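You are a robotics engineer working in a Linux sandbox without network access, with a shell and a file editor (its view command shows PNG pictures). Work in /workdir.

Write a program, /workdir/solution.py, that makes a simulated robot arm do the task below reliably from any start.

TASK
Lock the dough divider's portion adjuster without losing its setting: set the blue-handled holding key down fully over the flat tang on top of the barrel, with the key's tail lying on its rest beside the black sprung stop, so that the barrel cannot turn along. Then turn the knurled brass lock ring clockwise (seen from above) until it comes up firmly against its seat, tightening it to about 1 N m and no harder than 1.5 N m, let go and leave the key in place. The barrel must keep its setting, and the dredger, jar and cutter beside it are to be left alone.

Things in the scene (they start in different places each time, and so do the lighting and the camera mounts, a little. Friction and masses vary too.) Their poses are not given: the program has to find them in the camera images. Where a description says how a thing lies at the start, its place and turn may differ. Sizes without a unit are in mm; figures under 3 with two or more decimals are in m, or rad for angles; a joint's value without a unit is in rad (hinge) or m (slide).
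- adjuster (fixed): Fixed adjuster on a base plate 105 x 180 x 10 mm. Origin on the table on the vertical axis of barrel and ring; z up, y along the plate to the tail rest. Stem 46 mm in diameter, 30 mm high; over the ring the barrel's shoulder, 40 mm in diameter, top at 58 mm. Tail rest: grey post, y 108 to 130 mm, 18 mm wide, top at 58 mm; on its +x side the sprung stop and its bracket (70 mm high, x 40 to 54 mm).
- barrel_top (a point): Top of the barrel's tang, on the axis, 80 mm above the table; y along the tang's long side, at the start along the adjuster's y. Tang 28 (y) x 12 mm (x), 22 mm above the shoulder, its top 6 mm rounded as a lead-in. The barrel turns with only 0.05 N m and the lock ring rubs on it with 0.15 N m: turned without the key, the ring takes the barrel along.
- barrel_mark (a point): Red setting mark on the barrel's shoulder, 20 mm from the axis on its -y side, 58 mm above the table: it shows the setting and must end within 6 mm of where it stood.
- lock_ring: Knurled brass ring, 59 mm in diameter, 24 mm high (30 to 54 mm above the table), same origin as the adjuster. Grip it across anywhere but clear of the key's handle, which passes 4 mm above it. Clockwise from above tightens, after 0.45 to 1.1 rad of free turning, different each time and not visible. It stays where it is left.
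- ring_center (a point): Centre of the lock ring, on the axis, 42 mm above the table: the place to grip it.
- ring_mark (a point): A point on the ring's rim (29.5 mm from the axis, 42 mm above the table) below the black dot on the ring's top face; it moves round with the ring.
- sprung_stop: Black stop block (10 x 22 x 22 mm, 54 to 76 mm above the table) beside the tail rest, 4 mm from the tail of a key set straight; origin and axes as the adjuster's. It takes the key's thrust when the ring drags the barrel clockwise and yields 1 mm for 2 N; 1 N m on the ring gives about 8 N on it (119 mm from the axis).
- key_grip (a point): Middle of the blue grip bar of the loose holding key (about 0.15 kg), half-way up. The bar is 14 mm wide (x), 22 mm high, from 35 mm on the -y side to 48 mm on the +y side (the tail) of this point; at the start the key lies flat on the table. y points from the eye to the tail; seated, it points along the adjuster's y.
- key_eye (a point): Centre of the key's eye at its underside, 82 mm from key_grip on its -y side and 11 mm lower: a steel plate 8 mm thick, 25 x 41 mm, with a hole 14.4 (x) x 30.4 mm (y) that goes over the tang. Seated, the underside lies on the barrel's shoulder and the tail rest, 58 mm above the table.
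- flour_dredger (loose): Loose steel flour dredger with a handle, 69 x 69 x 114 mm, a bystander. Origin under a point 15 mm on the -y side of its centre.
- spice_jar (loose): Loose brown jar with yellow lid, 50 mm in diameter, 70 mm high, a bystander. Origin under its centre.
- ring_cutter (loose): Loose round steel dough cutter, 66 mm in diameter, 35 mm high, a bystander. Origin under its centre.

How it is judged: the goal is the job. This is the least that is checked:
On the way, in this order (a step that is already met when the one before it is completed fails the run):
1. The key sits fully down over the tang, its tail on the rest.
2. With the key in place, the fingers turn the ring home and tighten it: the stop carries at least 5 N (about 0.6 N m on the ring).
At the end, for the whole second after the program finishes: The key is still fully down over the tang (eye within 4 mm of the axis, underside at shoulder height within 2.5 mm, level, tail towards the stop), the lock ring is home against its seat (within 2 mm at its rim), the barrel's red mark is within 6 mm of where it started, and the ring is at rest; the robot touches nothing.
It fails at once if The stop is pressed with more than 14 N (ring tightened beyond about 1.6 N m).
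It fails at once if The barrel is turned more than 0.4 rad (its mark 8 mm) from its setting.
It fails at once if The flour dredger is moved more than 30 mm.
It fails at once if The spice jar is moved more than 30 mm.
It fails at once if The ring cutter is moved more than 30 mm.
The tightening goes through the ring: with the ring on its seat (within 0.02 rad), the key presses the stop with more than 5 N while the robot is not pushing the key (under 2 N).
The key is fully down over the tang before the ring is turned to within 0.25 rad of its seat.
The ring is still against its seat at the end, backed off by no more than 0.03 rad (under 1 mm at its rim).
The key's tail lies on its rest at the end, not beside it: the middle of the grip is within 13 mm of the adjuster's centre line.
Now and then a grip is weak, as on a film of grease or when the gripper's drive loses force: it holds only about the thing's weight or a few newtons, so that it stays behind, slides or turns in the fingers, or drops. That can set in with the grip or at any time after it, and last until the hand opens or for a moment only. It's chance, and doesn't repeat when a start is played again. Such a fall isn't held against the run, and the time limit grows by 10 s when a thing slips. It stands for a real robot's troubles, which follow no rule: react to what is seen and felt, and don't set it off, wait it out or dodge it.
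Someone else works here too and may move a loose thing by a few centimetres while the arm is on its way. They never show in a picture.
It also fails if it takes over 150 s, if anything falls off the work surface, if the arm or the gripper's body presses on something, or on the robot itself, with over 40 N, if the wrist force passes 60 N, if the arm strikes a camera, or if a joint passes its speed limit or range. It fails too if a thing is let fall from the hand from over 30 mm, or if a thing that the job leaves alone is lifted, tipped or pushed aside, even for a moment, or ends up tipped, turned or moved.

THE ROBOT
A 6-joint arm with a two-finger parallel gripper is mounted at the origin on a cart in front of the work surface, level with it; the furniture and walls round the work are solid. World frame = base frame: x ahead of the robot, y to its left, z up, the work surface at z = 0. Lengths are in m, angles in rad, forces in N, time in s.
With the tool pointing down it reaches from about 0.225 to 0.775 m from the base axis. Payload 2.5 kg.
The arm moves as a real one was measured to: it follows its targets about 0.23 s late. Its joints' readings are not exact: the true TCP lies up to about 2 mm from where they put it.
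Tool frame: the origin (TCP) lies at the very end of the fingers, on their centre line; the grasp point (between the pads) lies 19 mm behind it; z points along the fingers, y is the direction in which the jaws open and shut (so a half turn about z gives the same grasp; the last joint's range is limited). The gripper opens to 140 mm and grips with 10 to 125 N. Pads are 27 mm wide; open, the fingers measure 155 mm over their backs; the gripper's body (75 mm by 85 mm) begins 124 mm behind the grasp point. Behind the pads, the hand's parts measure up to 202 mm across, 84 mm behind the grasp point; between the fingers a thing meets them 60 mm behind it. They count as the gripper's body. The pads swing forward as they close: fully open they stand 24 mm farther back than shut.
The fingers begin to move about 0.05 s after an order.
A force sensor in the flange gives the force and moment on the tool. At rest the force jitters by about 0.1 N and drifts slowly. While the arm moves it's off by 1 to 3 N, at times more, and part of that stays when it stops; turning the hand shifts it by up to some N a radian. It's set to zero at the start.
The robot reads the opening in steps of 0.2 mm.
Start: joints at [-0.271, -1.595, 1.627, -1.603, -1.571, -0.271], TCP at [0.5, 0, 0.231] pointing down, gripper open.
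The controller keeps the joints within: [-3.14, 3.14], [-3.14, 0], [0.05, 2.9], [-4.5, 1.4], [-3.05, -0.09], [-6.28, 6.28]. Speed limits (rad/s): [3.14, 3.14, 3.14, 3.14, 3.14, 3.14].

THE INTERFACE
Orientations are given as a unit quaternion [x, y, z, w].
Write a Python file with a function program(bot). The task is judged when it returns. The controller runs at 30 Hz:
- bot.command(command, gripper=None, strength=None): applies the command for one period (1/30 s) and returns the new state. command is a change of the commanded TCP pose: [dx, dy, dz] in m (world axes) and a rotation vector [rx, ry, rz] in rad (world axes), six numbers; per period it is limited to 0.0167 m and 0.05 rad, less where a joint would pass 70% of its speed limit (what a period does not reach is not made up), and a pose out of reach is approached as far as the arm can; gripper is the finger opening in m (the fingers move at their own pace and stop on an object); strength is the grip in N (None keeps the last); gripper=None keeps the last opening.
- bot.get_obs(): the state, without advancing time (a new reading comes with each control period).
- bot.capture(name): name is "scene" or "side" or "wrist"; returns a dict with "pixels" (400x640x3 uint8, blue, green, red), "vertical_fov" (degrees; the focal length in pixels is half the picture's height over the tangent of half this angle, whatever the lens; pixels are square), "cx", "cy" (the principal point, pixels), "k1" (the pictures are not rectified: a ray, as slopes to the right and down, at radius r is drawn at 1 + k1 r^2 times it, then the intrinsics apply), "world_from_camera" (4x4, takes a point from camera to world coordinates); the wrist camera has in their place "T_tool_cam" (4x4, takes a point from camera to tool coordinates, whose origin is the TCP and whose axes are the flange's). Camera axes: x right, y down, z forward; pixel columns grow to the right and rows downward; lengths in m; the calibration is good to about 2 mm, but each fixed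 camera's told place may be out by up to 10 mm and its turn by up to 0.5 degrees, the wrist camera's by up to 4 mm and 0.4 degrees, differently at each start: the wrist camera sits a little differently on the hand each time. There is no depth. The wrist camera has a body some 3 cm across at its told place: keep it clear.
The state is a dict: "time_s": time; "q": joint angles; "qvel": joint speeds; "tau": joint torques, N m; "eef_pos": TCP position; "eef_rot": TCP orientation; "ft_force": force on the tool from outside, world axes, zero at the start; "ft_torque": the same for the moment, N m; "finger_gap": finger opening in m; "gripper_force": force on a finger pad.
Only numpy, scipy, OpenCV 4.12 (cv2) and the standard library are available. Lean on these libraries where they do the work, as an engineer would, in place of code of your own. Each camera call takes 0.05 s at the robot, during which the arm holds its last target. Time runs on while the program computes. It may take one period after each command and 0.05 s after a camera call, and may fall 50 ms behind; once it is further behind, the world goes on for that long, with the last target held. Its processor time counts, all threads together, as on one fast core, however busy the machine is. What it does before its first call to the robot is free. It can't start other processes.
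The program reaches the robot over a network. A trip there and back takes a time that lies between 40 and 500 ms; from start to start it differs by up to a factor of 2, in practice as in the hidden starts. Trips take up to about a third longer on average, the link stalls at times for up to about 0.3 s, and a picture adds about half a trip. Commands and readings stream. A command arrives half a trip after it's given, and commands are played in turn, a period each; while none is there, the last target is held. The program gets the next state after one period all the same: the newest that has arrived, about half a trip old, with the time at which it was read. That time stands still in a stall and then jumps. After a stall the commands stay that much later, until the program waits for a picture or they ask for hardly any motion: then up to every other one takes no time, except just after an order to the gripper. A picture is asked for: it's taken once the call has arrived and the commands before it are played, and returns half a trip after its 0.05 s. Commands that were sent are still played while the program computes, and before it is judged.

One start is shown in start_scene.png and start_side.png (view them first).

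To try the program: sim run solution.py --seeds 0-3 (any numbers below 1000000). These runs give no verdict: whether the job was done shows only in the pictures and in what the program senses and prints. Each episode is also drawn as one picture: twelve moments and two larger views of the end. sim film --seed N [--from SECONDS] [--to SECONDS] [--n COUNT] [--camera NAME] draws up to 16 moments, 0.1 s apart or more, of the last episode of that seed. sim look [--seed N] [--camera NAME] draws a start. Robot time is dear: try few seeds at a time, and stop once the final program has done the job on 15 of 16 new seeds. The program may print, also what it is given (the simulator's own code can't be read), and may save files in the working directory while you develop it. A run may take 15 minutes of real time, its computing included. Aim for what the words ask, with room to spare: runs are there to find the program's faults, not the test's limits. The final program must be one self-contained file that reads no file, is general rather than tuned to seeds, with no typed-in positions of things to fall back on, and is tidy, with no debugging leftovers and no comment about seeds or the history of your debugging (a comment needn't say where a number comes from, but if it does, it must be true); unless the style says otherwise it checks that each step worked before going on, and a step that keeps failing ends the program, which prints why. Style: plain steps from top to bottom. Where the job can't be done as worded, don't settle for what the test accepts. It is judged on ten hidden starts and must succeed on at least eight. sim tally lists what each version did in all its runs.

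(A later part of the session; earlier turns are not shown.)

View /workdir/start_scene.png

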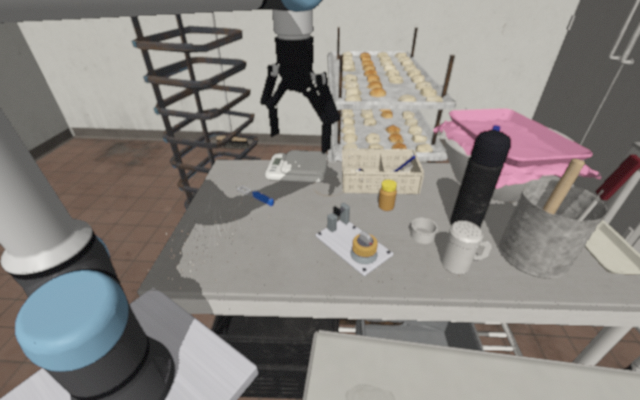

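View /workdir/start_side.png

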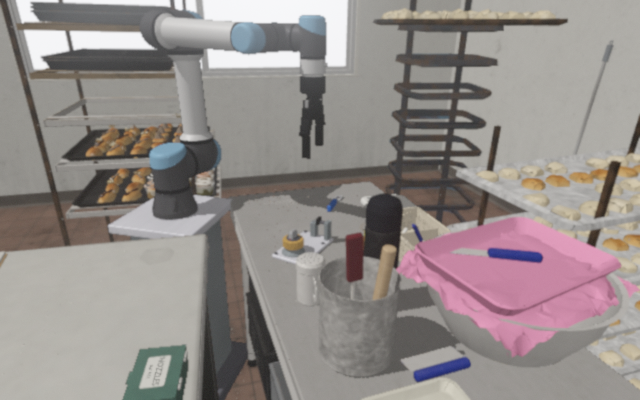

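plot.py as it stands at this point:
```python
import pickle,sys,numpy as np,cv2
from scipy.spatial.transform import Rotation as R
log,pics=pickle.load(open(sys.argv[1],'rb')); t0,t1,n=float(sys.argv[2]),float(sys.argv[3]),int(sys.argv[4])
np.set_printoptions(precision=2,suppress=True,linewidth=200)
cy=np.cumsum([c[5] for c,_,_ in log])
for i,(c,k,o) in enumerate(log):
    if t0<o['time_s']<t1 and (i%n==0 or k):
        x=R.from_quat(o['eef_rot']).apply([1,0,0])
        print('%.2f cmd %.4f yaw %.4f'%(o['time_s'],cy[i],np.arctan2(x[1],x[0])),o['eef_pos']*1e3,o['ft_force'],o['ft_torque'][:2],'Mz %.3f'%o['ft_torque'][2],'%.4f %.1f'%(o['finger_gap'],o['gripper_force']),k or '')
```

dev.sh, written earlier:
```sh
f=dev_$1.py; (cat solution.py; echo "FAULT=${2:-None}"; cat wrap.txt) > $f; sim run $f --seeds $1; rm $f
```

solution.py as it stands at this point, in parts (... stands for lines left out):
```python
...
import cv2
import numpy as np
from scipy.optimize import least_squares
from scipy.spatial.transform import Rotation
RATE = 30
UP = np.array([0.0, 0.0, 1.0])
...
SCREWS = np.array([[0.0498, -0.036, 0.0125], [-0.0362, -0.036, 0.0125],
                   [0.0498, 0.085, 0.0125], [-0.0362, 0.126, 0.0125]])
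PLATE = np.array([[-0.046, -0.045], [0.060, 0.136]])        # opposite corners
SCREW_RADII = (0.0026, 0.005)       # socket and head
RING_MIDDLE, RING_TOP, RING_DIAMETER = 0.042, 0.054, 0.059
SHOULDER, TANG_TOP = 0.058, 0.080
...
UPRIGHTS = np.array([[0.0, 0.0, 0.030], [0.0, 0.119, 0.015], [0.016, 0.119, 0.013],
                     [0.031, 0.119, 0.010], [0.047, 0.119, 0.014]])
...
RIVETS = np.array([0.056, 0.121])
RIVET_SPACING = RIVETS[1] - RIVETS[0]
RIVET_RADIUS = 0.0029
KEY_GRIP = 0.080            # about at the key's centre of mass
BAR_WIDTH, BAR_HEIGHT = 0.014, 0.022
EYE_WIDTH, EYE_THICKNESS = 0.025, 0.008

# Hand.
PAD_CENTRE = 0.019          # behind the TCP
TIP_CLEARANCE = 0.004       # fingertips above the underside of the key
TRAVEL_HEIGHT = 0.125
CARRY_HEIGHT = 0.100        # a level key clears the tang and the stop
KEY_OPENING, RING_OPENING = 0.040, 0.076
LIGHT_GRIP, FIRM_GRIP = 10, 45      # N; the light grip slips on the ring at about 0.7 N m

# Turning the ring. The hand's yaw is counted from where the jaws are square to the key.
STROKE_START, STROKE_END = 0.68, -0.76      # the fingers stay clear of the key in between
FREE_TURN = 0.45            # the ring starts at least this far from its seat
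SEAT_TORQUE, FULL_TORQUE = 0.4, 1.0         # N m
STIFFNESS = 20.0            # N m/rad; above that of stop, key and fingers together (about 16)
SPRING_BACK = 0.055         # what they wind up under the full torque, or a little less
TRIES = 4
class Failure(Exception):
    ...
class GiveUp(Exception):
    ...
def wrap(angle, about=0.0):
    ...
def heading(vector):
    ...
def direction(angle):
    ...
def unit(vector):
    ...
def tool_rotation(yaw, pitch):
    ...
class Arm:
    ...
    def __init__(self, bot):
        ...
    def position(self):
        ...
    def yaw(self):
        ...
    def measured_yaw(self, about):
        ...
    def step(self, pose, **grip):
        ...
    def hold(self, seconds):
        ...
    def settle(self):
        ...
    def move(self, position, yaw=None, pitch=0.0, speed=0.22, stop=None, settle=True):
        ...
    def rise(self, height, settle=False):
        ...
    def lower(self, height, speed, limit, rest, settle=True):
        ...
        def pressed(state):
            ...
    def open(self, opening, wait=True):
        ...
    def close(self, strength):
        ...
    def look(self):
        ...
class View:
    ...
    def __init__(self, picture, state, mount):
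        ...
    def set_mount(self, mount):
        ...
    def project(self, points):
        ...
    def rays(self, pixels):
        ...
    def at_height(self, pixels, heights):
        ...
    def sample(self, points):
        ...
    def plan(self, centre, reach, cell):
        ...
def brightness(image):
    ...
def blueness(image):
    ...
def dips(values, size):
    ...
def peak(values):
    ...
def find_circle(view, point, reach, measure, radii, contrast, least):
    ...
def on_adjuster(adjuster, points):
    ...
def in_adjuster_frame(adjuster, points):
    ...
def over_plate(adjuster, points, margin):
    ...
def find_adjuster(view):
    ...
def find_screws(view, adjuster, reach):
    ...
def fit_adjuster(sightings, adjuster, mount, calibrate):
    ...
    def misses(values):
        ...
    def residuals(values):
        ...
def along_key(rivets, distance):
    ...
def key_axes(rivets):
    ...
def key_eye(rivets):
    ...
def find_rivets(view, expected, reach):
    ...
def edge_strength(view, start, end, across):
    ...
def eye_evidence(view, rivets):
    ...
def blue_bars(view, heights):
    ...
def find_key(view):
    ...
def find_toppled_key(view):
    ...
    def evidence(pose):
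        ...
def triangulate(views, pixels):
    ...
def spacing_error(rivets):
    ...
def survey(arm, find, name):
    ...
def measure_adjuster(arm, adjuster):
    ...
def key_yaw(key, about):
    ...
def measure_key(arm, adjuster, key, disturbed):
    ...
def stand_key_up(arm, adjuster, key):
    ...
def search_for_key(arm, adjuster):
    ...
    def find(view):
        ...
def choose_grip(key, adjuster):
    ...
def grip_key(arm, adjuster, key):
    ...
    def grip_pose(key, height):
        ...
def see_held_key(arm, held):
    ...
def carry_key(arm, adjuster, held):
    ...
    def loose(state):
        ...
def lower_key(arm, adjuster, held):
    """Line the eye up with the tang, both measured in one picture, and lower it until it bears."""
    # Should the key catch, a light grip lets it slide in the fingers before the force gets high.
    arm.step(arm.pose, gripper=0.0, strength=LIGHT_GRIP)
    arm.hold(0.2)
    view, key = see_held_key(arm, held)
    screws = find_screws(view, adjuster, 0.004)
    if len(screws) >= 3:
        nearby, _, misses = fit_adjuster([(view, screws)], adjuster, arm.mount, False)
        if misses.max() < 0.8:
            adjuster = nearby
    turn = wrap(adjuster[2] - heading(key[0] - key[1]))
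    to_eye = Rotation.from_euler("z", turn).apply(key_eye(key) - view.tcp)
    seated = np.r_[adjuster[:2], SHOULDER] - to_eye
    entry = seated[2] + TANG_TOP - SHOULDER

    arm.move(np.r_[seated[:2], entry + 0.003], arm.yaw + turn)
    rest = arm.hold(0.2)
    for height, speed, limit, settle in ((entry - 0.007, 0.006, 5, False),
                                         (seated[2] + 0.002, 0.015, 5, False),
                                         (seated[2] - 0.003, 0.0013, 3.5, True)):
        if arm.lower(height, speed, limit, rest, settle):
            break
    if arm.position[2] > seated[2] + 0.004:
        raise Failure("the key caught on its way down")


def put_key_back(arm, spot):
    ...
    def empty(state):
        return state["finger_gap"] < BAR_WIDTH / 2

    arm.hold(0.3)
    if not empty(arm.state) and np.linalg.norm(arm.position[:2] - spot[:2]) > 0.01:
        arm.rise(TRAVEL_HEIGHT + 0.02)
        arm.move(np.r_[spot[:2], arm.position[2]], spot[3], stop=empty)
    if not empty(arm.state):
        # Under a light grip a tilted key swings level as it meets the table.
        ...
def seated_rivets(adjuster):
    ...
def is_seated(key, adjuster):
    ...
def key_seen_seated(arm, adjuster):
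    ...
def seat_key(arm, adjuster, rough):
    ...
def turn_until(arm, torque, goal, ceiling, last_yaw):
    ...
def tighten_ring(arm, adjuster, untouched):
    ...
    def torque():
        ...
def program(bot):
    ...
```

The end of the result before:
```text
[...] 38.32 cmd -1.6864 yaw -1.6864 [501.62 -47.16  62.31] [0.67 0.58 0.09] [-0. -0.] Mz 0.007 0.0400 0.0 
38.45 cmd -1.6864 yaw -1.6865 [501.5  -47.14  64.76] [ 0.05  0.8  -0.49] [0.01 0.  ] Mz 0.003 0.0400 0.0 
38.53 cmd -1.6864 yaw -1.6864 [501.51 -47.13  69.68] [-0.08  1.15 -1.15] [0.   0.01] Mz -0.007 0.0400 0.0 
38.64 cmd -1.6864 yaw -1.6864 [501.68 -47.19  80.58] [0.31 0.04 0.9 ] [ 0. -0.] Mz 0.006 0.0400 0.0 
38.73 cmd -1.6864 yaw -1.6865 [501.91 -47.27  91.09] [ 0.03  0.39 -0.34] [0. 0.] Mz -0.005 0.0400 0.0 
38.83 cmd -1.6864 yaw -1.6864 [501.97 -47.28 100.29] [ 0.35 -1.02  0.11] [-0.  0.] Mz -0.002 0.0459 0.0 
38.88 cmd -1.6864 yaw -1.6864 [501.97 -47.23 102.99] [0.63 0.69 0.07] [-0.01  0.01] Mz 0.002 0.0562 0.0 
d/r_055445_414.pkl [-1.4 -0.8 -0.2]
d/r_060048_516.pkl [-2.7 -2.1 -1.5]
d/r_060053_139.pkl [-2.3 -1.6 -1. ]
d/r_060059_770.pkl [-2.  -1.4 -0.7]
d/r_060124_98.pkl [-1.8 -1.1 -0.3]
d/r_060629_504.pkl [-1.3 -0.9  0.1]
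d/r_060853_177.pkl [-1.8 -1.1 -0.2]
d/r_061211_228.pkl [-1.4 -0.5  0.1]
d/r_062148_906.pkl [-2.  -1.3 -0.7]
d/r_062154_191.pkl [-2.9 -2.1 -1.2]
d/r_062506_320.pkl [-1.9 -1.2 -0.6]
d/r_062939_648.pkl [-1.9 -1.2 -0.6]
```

```bash
cd /workdir; python3 - <<'E'
s=open('solution.py').read()
def rep(a,b,n=1):
    global s
    assert s.count(a)==n,a
    s=s.replace(a,b)
rep('''LIGHT_GRIP, FIRM_GRIP =''','''EASED_OPENING = 0.0128      # squeezes the soft pads only lightly against the bar
LIGHT_GRIP, FIRM_GRIP =''')
rep('arm.step(arm.pose, gripper=0.0, strength=LIGHT_GRIP)','arm.step(arm.pose, gripper=EASED_OPENING, strength=LIGHT_GRIP)',2)
rep('''(seated[2] + 0.002, 0.015, 5, False)''','''(seated[2] + 0.002, 0.008, 5, False)''')
rep('''    if arm.position[2] > seated[2] + 0.004:
''','''    # With the eye over the tang it is safe to let go, even if the key has slid and bears early.
    if arm.position[2] > entry - 0.010:
''')
rep('''return state["finger_gap"] < BAR_WIDTH / 2''','''return state["finger_gap"] < BAR_WIDTH / 2 or state["gripper_force"] < 0.5''')
open('solution.py','w').write(s)
E
sh dev.sh 13 | tee o1; python3 plot.py $(grep -o 'd/r_.*pkl' o1) 24 42 10
```

```text
seed 13: ran (72.93 s)
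  peaks (forces smoothed over 0.04 s; joint_speed as a share of its limit): {'wrist_N': 13.15, 'joint_speed': 0.47}; upsets: ['holding_key was moved 32 mm at 13.8 s']
  printed:
       seat err mm [-69.8 310.5 -58.  -45.4 185.3 -58. ]
       seat err mm [ 0.2 -0.4  0.6  0.1 -0.6  0.7]
    the ring is tightened to 1.05 N m
       seat err mm [ 1.6 -0.5  0.5  3.7 -0.7  0.8]
    done: the ring is tight and the key is in place
       peak Mz 0.99 ring from 51.9 to 64.9
    d/r_063213_483.pkl
seed 13 drawn, picture: /workdir/pics/film_25_13.png
1 run
24.69 cmd -4.4689 yaw 1.8143 [453.17 177.06   4.23] [ 2.57 -2.01  3.1 ] [0.01 0.05] Mz 0.074 0.0115 47.6 
25.03 cmd -4.4689 yaw 1.8143 [453.16 177.07   4.24] [ 2.35 -1.61  3.11] [0.01 0.05] Mz 0.077 0.0115 47.6 
25.37 cmd -4.4689 yaw 1.8143 [452.74 177.02   5.03] [ 1.98 -1.69 -2.2 ] [-0.02 -0.  ] Mz 0.048 0.0115 47.0 
25.68 cmd -4.4689 yaw 1.8143 [452.88 177.04  15.45] [ 2.36 -2.61 -1.41] [-0.03 -0.  ] Mz 0.058 0.0115 47.0 
26.81 cmd -4.4689 yaw 1.8143 [452.8  177.02  18.89] [ 2.39 -1.6  -2.26] [-0.01 -0.  ] Mz 0.063 0.0115 47.0 
27.08 cmd -4.4689 yaw 1.8143 [452.8  177.04  18.89] [ 2.52 -1.78 -1.8 ] [-0.01 -0.01] Mz 0.057 0.0115 47.0 
27.48 cmd -4.4689 yaw 1.8142 [452.66 177.    21.1 ] [ 2.94 -1.69 -2.6 ] [-0.01  0.01] Mz 0.069 0.0115 47.0 
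27.79 cmd -4.2890 yaw 1.8142 [453.07 177.04  51.08] [ 2.05 -2.29 -2.52] [-0.02 -0.  ] Mz 0.066 0.0115 47.0 
28.12 cmd -3.8893 yaw 1.8166 [453.28 176.87  92.95] [ 2.75 -2.84 -1.77] [ 0.02 -0.01] Mz 0.057 0.0115 47.0 
28.44 cmd -3.4895 yaw 1.9598 [454.14 162.92  99.4 ] [ 2.78 -1.8  -1.46] [ 0.05 -0.01] Mz 0.047 0.0115 47.0 
28.77 cmd -3.0898 yaw 2.3232 [457.37 127.2   99.86] [ 3.8  -1.58 -2.76] [-0.02 -0.01] Mz 0.037 0.0115 47.0 
29.15 cmd -2.6900 yaw 2.7692 [461.17  83.49  99.87] [ 3.98 -0.26 -1.55] [-0.02 -0.02] Mz 0.029 0.0115 47.0 
29.45 cmd -2.2902 yaw 3.1214 [464.16  49.08  99.88] [ 4.14 -0.18 -2.06] [ 0.   -0.01] Mz 0.011 0.0115 47.0 
29.81 cmd -1.8905 yaw -2.7331 [467.82   7.1   99.88] [ 3.2   0.74 -0.53] [ 0.01 -0.03] Mz -0.034 0.0115 47.0 
30.15 cmd -1.7106 yaw -2.3417 [471.1  -31.23  99.89] [ 3.99  1.76 -3.11] [ 0.01 -0.01] Mz -0.047 0.0115 47.0 
30.44 cmd -1.7106 yaw -2.0123 [473.9  -63.44  99.87] [ 4.29  1.53 -3.04] [-0.01 -0.01] Mz -0.064 0.0115 47.0 
30.80 cmd -1.7106 yaw -1.7444 [476.02 -89.87  99.86] [ 3.01  0.68 -2.18] [-0.04 -0.01] Mz -0.071 0.0115 47.0 
31.14 cmd -1.7106 yaw -1.7125 [476.23 -92.88  99.86] [ 3.28  1.53 -1.78] [ 0.02 -0.01] Mz -0.073 0.0115 47.0 
31.24 cmd -1.7106 yaw -1.7114 [476.25 -92.97  99.87] [ 2.98  1.99 -1.68] [ 0.02 -0.01] Mz -0.081 0.0115 47.0 {'gripper': 0.0128, 'strength': 10}
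32.21 cmd -1.7106 yaw -1.7106 [476.24 -93.03  99.86] [ 3.07  1.73 -1.74] [ 0.03 -0.  ] Mz -0.078 0.0130 19.1 
32.53 cmd -1.7057 yaw -1.7106 [476.25 -93.03  99.87] [ 3.21  1.54 -1.78] [ 0.03 -0.01] Mz -0.080 0.0130 19.1 
32.80 cmd -1.7055 yaw -1.7105 [476.27 -93.03  99.74] [ 3.1   1.58 -1.26] [ 0.03 -0.  ] Mz -0.091 0.0130 19.1 
33.13 cmd -1.7055 yaw -1.7070 [476.32 -93.07  90.71] [ 2.66  2.25 -1.7 ] [ 0.03 -0.01] Mz -0.084 0.0130 19.1 
33.54 cmd -1.7055 yaw -1.7056 [476.39 -93.11  87.21] [ 2.68  1.16 -1.69] [ 0.03 -0.01] Mz -0.068 0.0130 19.1 
33.87 cmd -1.7055 yaw -1.7055 [476.4  -93.11  87.11] [ 2.82  1.64 -1.49] [ 0.03 -0.01] Mz -0.072 0.0130 19.1 
34.14 cmd -1.7055 yaw -1.7056 [476.4  -93.11  87.1 ] [ 2.78  1.52 -1.56] [ 0.02 -0.  ] Mz -0.072 0.0130 19.1 
34.49 cmd -1.7055 yaw -1.7056 [476.4  -93.12  86.56] [ 2.55  1.68 -1.18] [ 0.03 -0.01] Mz -0.064 0.0130 19.1 
34.87 cmd -1.7055 yaw -1.7055 [476.4 -93.1  84.6] [ 2.63  1.65 -1.69] [ 0.02 -0.01] Mz -0.076 0.0130 19.1 
35.22 cmd -1.7055 yaw -1.7055 [476.4  -93.11  82.56] [ 2.76  1.61 -1.84] [ 0.02 -0.01] Mz -0.077 0.0130 19.1 
35.53 cmd -1.7055 yaw -1.7055 [476.39 -93.1   80.7 ] [ 2.46  1.86 -1.07] [ 0.02 -0.  ] Mz -0.078 0.0130 19.1 
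35.87 cmd -1.7055 yaw -1.7056 [476.39 -93.1   78.79] [ 2.81  1.99 -1.  ] [ 0.03 -0.01] Mz -0.081 0.0130 19.1 
36.19 cmd -1.7055 yaw -1.7055 [476.39 -93.1   77.39] [ 3.22  1.79 -1.76] [ 0.02 -0.01] Mz -0.087 0.0130 19.1 
36.52 cmd -1.7055 yaw -1.7055 [476.4  -93.11  76.51] [ 3.75  1.66 -1.75] [ 0.01 -0.  ] Mz -0.089 0.0130 19.1 
36.88 cmd -1.7055 yaw -1.7055 [476.39 -93.1   74.05] [ 2.9   1.97 -1.84] [ 0.02 -0.01] Mz -0.071 0.0130 19.1 
37.16 cmd -1.7055 yaw -1.7055 [476.39 -93.1   71.82] [ 2.29  1.56 -1.68] [ 0.03 -0.01] Mz -0.067 0.0130 19.1 
37.53 cmd -1.7055 yaw -1.7055 [476.39 -93.11  68.83] [ 3.11  1.85 -1.01] [ 0.03 -0.01] Mz -0.079 0.0130 19.1 
37.86 cmd -1.7055 yaw -1.7056 [476.39 -93.11  66.26] [ 2.37  1.5  -1.67] [ 0.02 -0.  ] Mz -0.060 0.0130 19.1 
38.20 cmd -1.7055 yaw -1.7056 [476.39 -93.1   64.38] [ 2.49  1.53 -1.83] [ 0.01 -0.01] Mz -0.074 0.0130 19.1 
38.52 cmd -1.7055 yaw -1.7055 [476.38 -93.1   63.91] [ 2.76  1.78 -2.  ] [ 0.01 -0.01] Mz -0.080 0.0130 19.1 
38.88 cmd -1.7055 yaw -1.7055 [476.38 -93.1   63.44] [ 2.92  1.63 -1.8 ] [ 0.01 -0.01] Mz -0.084 0.0130 19.1 
39.19 cmd -1.7055 yaw -1.7055 [476.38 -93.1   63.04] [ 3.29  1.46 -1.58] [ 0.03 -0.01] Mz -0.082 0.0130 19.1 
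39.54 cmd -1.7055 yaw -1.7055 [476.39 -93.1   62.59] [ 3.05  1.55 -1.7 ] [ 0.02 -0.01] Mz -0.080 0.0130 19.1 
39.85 cmd -1.7055 yaw -1.7056 [476.38 -93.11  62.23] [ 2.66  1.65 -1.89] [ 0.02 -0.  ] Mz -0.071 0.0130 19.1 
40.19 cmd -1.7055 yaw -1.7055 [476.51 -93.15  61.99] [1.04 2.34 3.86] [0.3  0.51] Mz -0.056 0.0130 19.6 
40.48 cmd -1.7055 yaw -1.7055 [476.69 -93.22  61.93] [0.3  2.83 9.66] [0.56 1.  ] Mz -0.044 0.0130 20.1 {'gripper': 0.04}
40.51 cmd -1.7055 yaw -1.7054 [476.71 -93.22  61.92] [-0.15  2.97 10.04] [0.6  1.05] Mz -0.046 0.0130 20.2 
40.87 cmd -1.7055 yaw -1.7054 [476.78 -93.23  61.94] [1.45 2.35 6.75] [0.38 0.51] Mz -0.050 0.0130 19.9 
41.21 cmd -1.7055 yaw -1.7055 [476.51 -93.16  61.96] [ 3.07  1.78 -0.1 ] [-0. -0.] Mz -0.077 0.0400 0.0 
41.51 cmd -1.7055 yaw -1.7055 [476.51 -93.17  62.03] [ 3.42  1.89 -0.12] [ 0. -0.] Mz -0.081 0.0400 0.0 
41.77 cmd -1.7055 yaw -1.7055 [476.5  -93.16  62.13] [ 3.19  2.11 -0.19] [-0. -0.] Mz -0.077 0.0400 0.0 {'gripper': 0.076}
41.87 cmd -1.7063 yaw -1.7056 [476.42 -93.12  63.09] [ 3.17  2.51 -0.65] [-0.01  0.01] Mz -0.080 0.0400 0.0
```

```bash
cd /workdir; md5sum solution.py; sim run solution.py --seeds 200-207
```

```text
99f125e18d907d150113f494d68c763c  solution.py
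seed 200: ran (68.61 s)
  peaks (forces smoothed over 0.04 s; joint_speed as a share of its limit): {'wrist_N': 18.66, 'joint_speed': 0.37}
  printed:
    the ring is tightened to 1.02 N m
    done: the ring is tight and the key is in place
seed 201: ran (76.75 s)
  peaks (forces smoothed over 0.04 s; joint_speed as a share of its limit): {'wrist_N': 14.05, 'joint_speed': 0.45}
  printed:
    the ring is tightened to 1.02 N m
    done: the ring is tight and the key is in place
seed 202: ran (72.53 s)
  peaks (forces smoothed over 0.04 s; joint_speed as a share of its limit): {'wrist_N': 14.18, 'joint_speed': 0.37}
  printed:
    the ring is tightened to 1.04 N m
    done: the ring is tight and the key is in place
seed 203: ran (68.17 s)
  peaks (forces smoothed over 0.04 s; joint_speed as a share of its limit): {'wrist_N': 12.59, 'joint_speed': 0.47}; upsets: ['holding_key was moved 23 mm at 13.5 s']
  printed:
    the ring is tightened to 1.01 N m
    done: the ring is tight and the key is in place
seed 204: ran (64.88 s)
  peaks (forces smoothed over 0.04 s; joint_speed as a share of its limit): {'wrist_N': 9.14, 'joint_speed': 0.37}
  printed:
    the ring is tightened to 1.07 N m
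    done: the ring is tight and the key is in place
seed 205: ran (70.89 s)
  peaks (forces smoothed over 0.04 s; joint_speed as a share of its limit): {'wrist_N': 13.82, 'joint_speed': 0.44}; upsets: ['holding_key was moved 21 mm at 13.3 s']
  printed:
    the ring is tightened to 1.04 N m
    done: the ring is tight and the key is in place
seed 206: ran (65.78 s)
  peaks (forces smoothed over 0.04 s; joint_speed as a share of its limit): {'wrist_N': 11.73, 'joint_speed': 0.37}; upsets: ['holding_key was moved 22 mm at 14.1 s']
  printed:
    the ring is tightened to 1.04 N m
    done: the ring is tight and the key is in place
seed 207: ran (69.97 s)
  peaks (forces smoothed over 0.04 s; joint_speed as a share of its limit): {'wrist_N': 10.7, 'joint_speed': 0.47}; upsets: ['holding_key was moved 16 mm at 13.6 s']
  printed:
    the ring is tightened to 1.02 N m
    done: the ring is tight and the key is in place
seed 200 drawn, picture: /workdir/pics/film_33_200.png
seed 201 drawn, picture: /workdir/pics/film_33_201.png
seed 202 drawn, picture: /workdir/pics/film_33_202.png
seed 203 drawn, picture: /workdir/pics/film_33_203.png
seed 204 drawn, picture: /workdir/pics/film_33_204.png
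seed 205 drawn, picture: /workdir/pics/film_33_205.png
seed 206 drawn, picture: /workdir/pics/film_33_206.png
seed 207 drawn, picture: /workdir/pics/film_33_207.png
8 run
```

```bash
cd /workdir; sim run solution.py --seeds 208-215; python3 - <<'E'
import cv2,glob,numpy as np
F=[glob.glob(f'pics/film_*_{s}.png')[0] for s in range(200,216)]
I=[cv2.imread(f) for f in F]
a=[cv2.resize(i[715:1025,190:390],None,fx=1.2,fy=1.2) for i in I]
cv2.imwrite('m.png',np.vstack([np.hstack(a[:8]),np.hstack(a[8:])]))
b=[np.vstack([cv2.resize(x[80:180,120:280],None,fx=1.5,fy=1.5) for x in (i[:225,:300],i[450:675,900:])]) for i in I]
cv2.imwrite('m2.png',np.vstack([np.hstack(b[:8]),np.hstack(b[8:])]))
E
```

View /workdir/m.png

View /workdir/m2.png

```text
seed 208: ran (93.76 s)
  peaks (forces smoothed over 0.04 s; joint_speed as a share of its limit): {'wrist_N': 33.46, 'joint_speed': 0.37}
  printed:
    seating the key: no firm grip on the bar
    seating the key: the key has slipped in the fingers
    the ring is tightened to 1.03 N m
    done: the ring is tight and the key is in place
seed 209: ran (66.98 s)
  peaks (forces smoothed over 0.04 s; joint_speed as a share of its limit): {'wrist_N': 12.7, 'joint_speed': 0.37}
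  printed:
    the ring is tightened to 0.96 N m
    done: the ring is tight and the key is in place
seed 210: ran (76.78 s)
  peaks (forces smoothed over 0.04 s; joint_speed as a share of its limit): {'wrist_N': 14.52, 'joint_speed': 0.5}; upsets: ['holding_key was moved 23 mm at 14.1 s']
  printed:
    seating the key: no firm grip on the bar
    the ring is tightened to 1.03 N m
    done: the ring is tight and the key is in place
seed 211: ran (77.69 s)
  peaks (forces smoothed over 0.04 s; joint_speed as a share of its limit): {'wrist_N': 10.55, 'joint_speed': 0.37}; upsets: ['holding_key was moved 22 mm at 16.0 s']
  printed:
    the ring is tightened to 1.04 N m
    done: the ring is tight and the key is in place
seed 212: ran (67.34 s)
  peaks (forces smoothed over 0.04 s; joint_speed as a share of its limit): {'wrist_N': 11.55, 'joint_speed': 0.48}
  printed:
    the ring is tightened to 1.11 N m
    done: the ring is tight and the key is in place
seed 213: ran (75.98 s)
  peaks (forces smoothed over 0.04 s; joint_speed as a share of its limit): {'wrist_N': 13.64, 'joint_speed': 0.37}
  printed:
    the ring is tightened to 1.01 N m
    done: the ring is tight and the key is in place
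seed 214: ran (74.97 s)
  peaks (forces smoothed over 0.04 s; joint_speed as a share of its limit): {'wrist_N': 12.25, 'joint_speed': 0.42}; upsets: ['holding_key was moved 24 mm at 14.8 s']
  printed:
    the ring is tightened to 1.06 N m
    done: the ring is tight and the key is in place
seed 215: ran (68.59 s)
  peaks (forces smoothed over 0.04 s; joint_speed as a share of its limit): {'wrist_N': 11.66, 'joint_speed': 0.37}; upsets: ['holding_key was moved 25 mm at 4.2 s']
  printed:
    the ring is tightened to 1.04 N m
    done: the ring is tight and the key is in place
seed 208 drawn, picture: /workdir/pics/film_41_208.png
seed 209 drawn, picture: /workdir/pics/film_41_209.png
seed 210 drawn, picture: /workdir/pics/film_41_210.png
seed 211 drawn, picture: /workdir/pics/film_41_211.png
seed 212 drawn, picture: /workdir/pics/film_41_212.png
seed 213 drawn, picture: /workdir/pics/film_41_213.png
seed 214 drawn, picture: /workdir/pics/film_41_214.png
seed 215 drawn, picture: /workdir/pics/film_41_215.png
8 run
```

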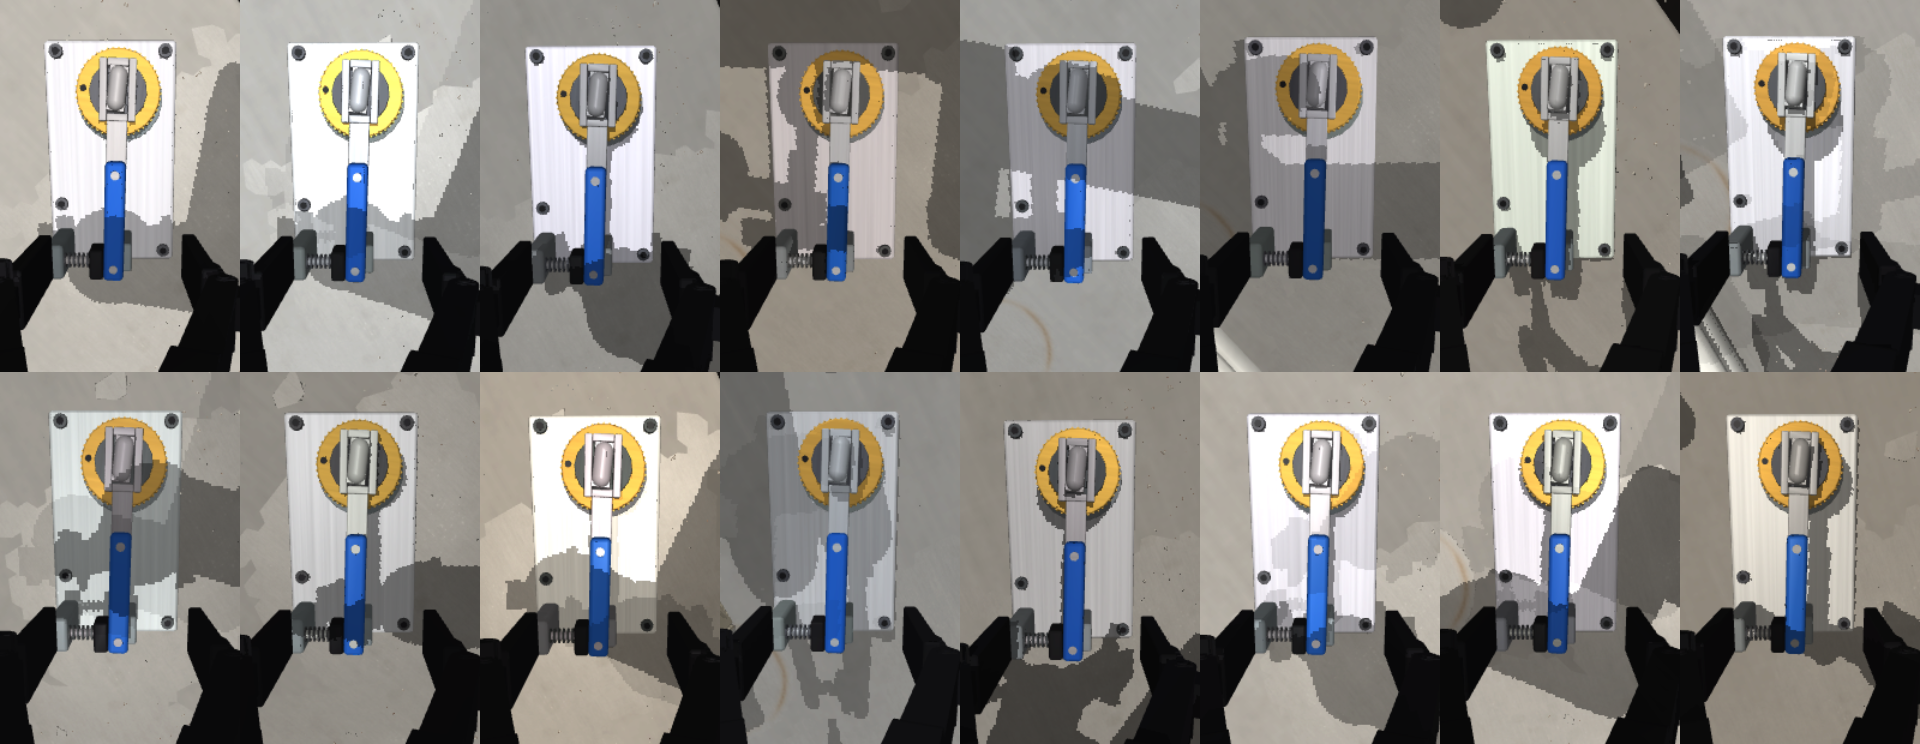

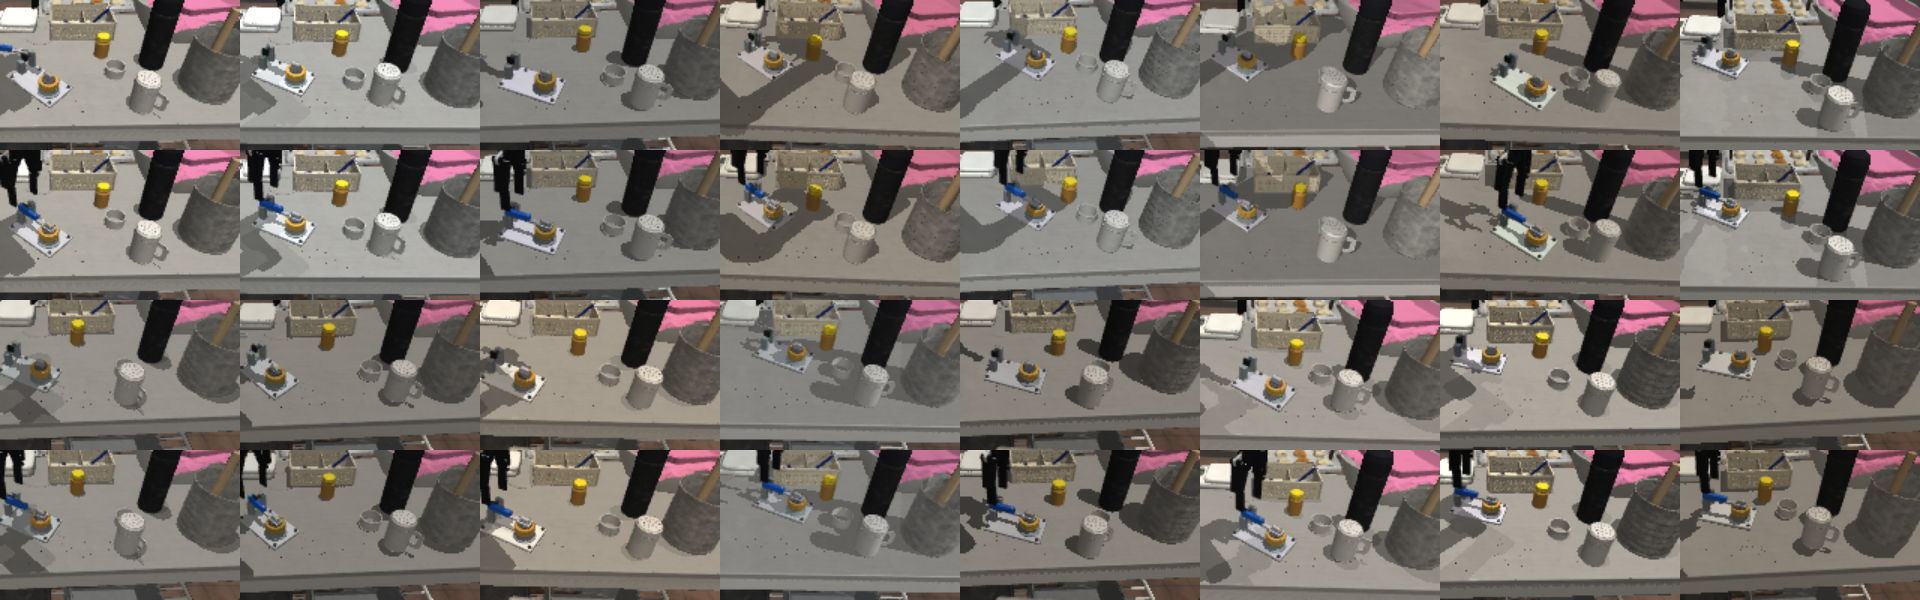

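```bash
cd /workdir; p=$(sim film --seed 208 --from 22 --to 45 --n 16 --camera scene | awk '{print $2}'); cp $p m.png; sim tally | tail -30; md5sum solution.py; grep -n -i "seed\|pickle\|open(\"" solution.py; rm -f o1 o2 o3 o4 t?.py meas.py probe.py dev.py m2.png
```

View /workdir/m.png

```text
versions 1-8: 11 runs
version 9, dev_9.py: 1 runs, on seeds 9; peak wrist force 5 N, highest fall 53 mm, largest shift of a thing to be left alone 0 mm
version 10, dev_7.py: 1 runs, on seeds 7; peak wrist force 13 N, highest fall 25 mm, largest shift of a thing to be left alone 0 mm
version 11, dev_11.py: 1 runs, on seeds 11; peak wrist force 25 N, highest fall 69 mm, largest shift of a thing to be left alone 0 mm
version 12, dev_10.py: 1 runs, on seeds 10; peak wrist force 38 N, highest fall 28 mm, largest shift of a thing to be left alone 0 mm
version 13, dev_9.py: 1 runs, on seeds 9; peak wrist force 36 N, highest fall 69 mm, largest shift of a thing to be left alone 0 mm
version 14, dev_10.py: 1 runs, on seeds 10; peak wrist force 14 N, highest fall 28 mm, largest shift of a thing to be left alone 0 mm
version 15, dev_9.py: 1 runs, on seeds 9; peak wrist force 17 N, highest fall 53 mm, largest shift of a thing to be left alone 0 mm
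version 16, dev_12.py: 1 runs, on seeds 12; peak wrist force 17 N, highest fall 0 mm, largest shift of a thing to be left alone 0 mm
version 17, solution.py: 4 runs, on seeds 100-103; peak wrist force 14 N, highest fall 3 mm, largest shift of a thing to be left alone 0 mm
version 18, dev_102.py: 1 runs, on seeds 102; peak wrist force 14 N, highest fall 0 mm, largest shift of a thing to be left alone 0 mm
version 19, dev_13.py: 1 runs, on seeds 13; peak wrist force 13 N, highest fall 0 mm, largest shift of a thing to be left alone 0 mm
version 20, solution.py as it stands: 16 runs, on seeds 200-215; peak wrist force 34 N, highest fall 0 mm, largest shift of a thing to be left alone 0 mm
99f125e18d907d150113f494d68c763c  solution.py
```

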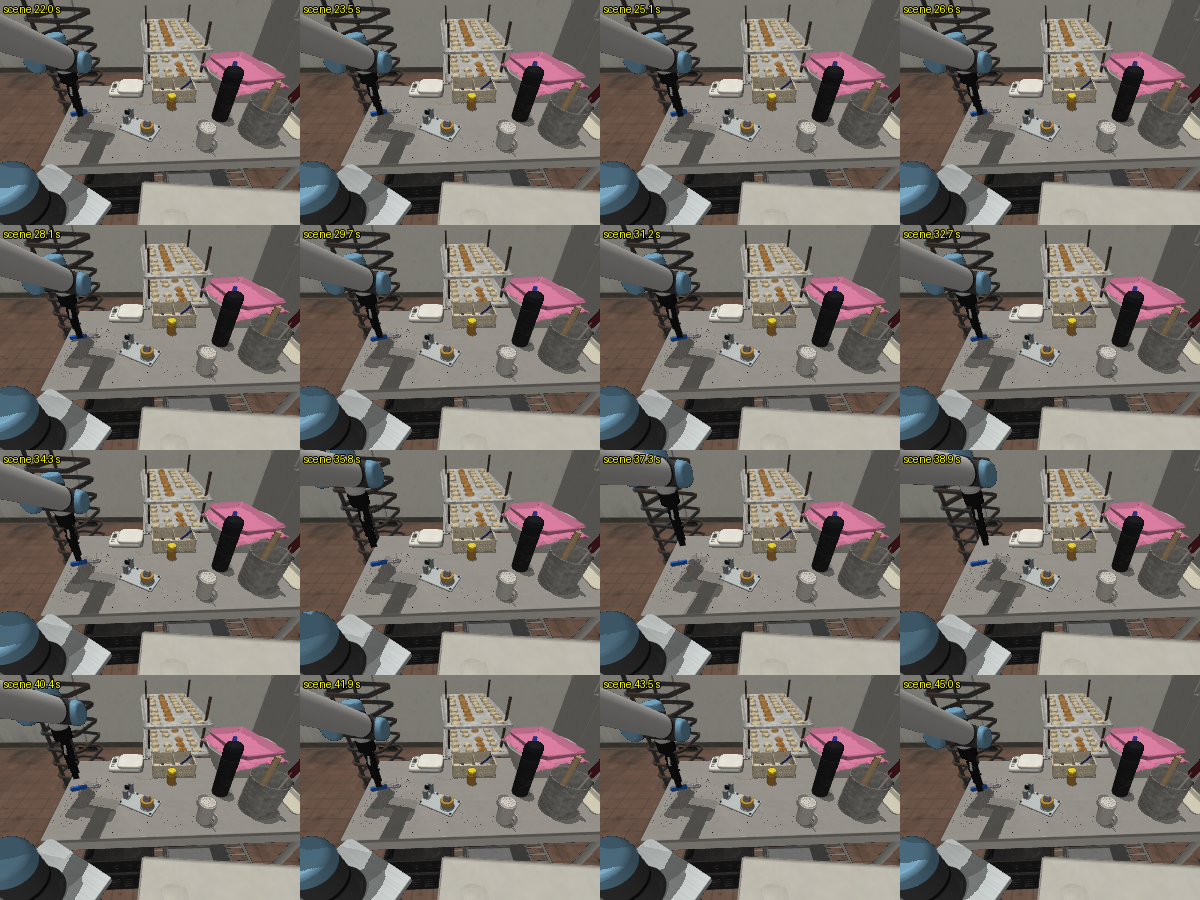

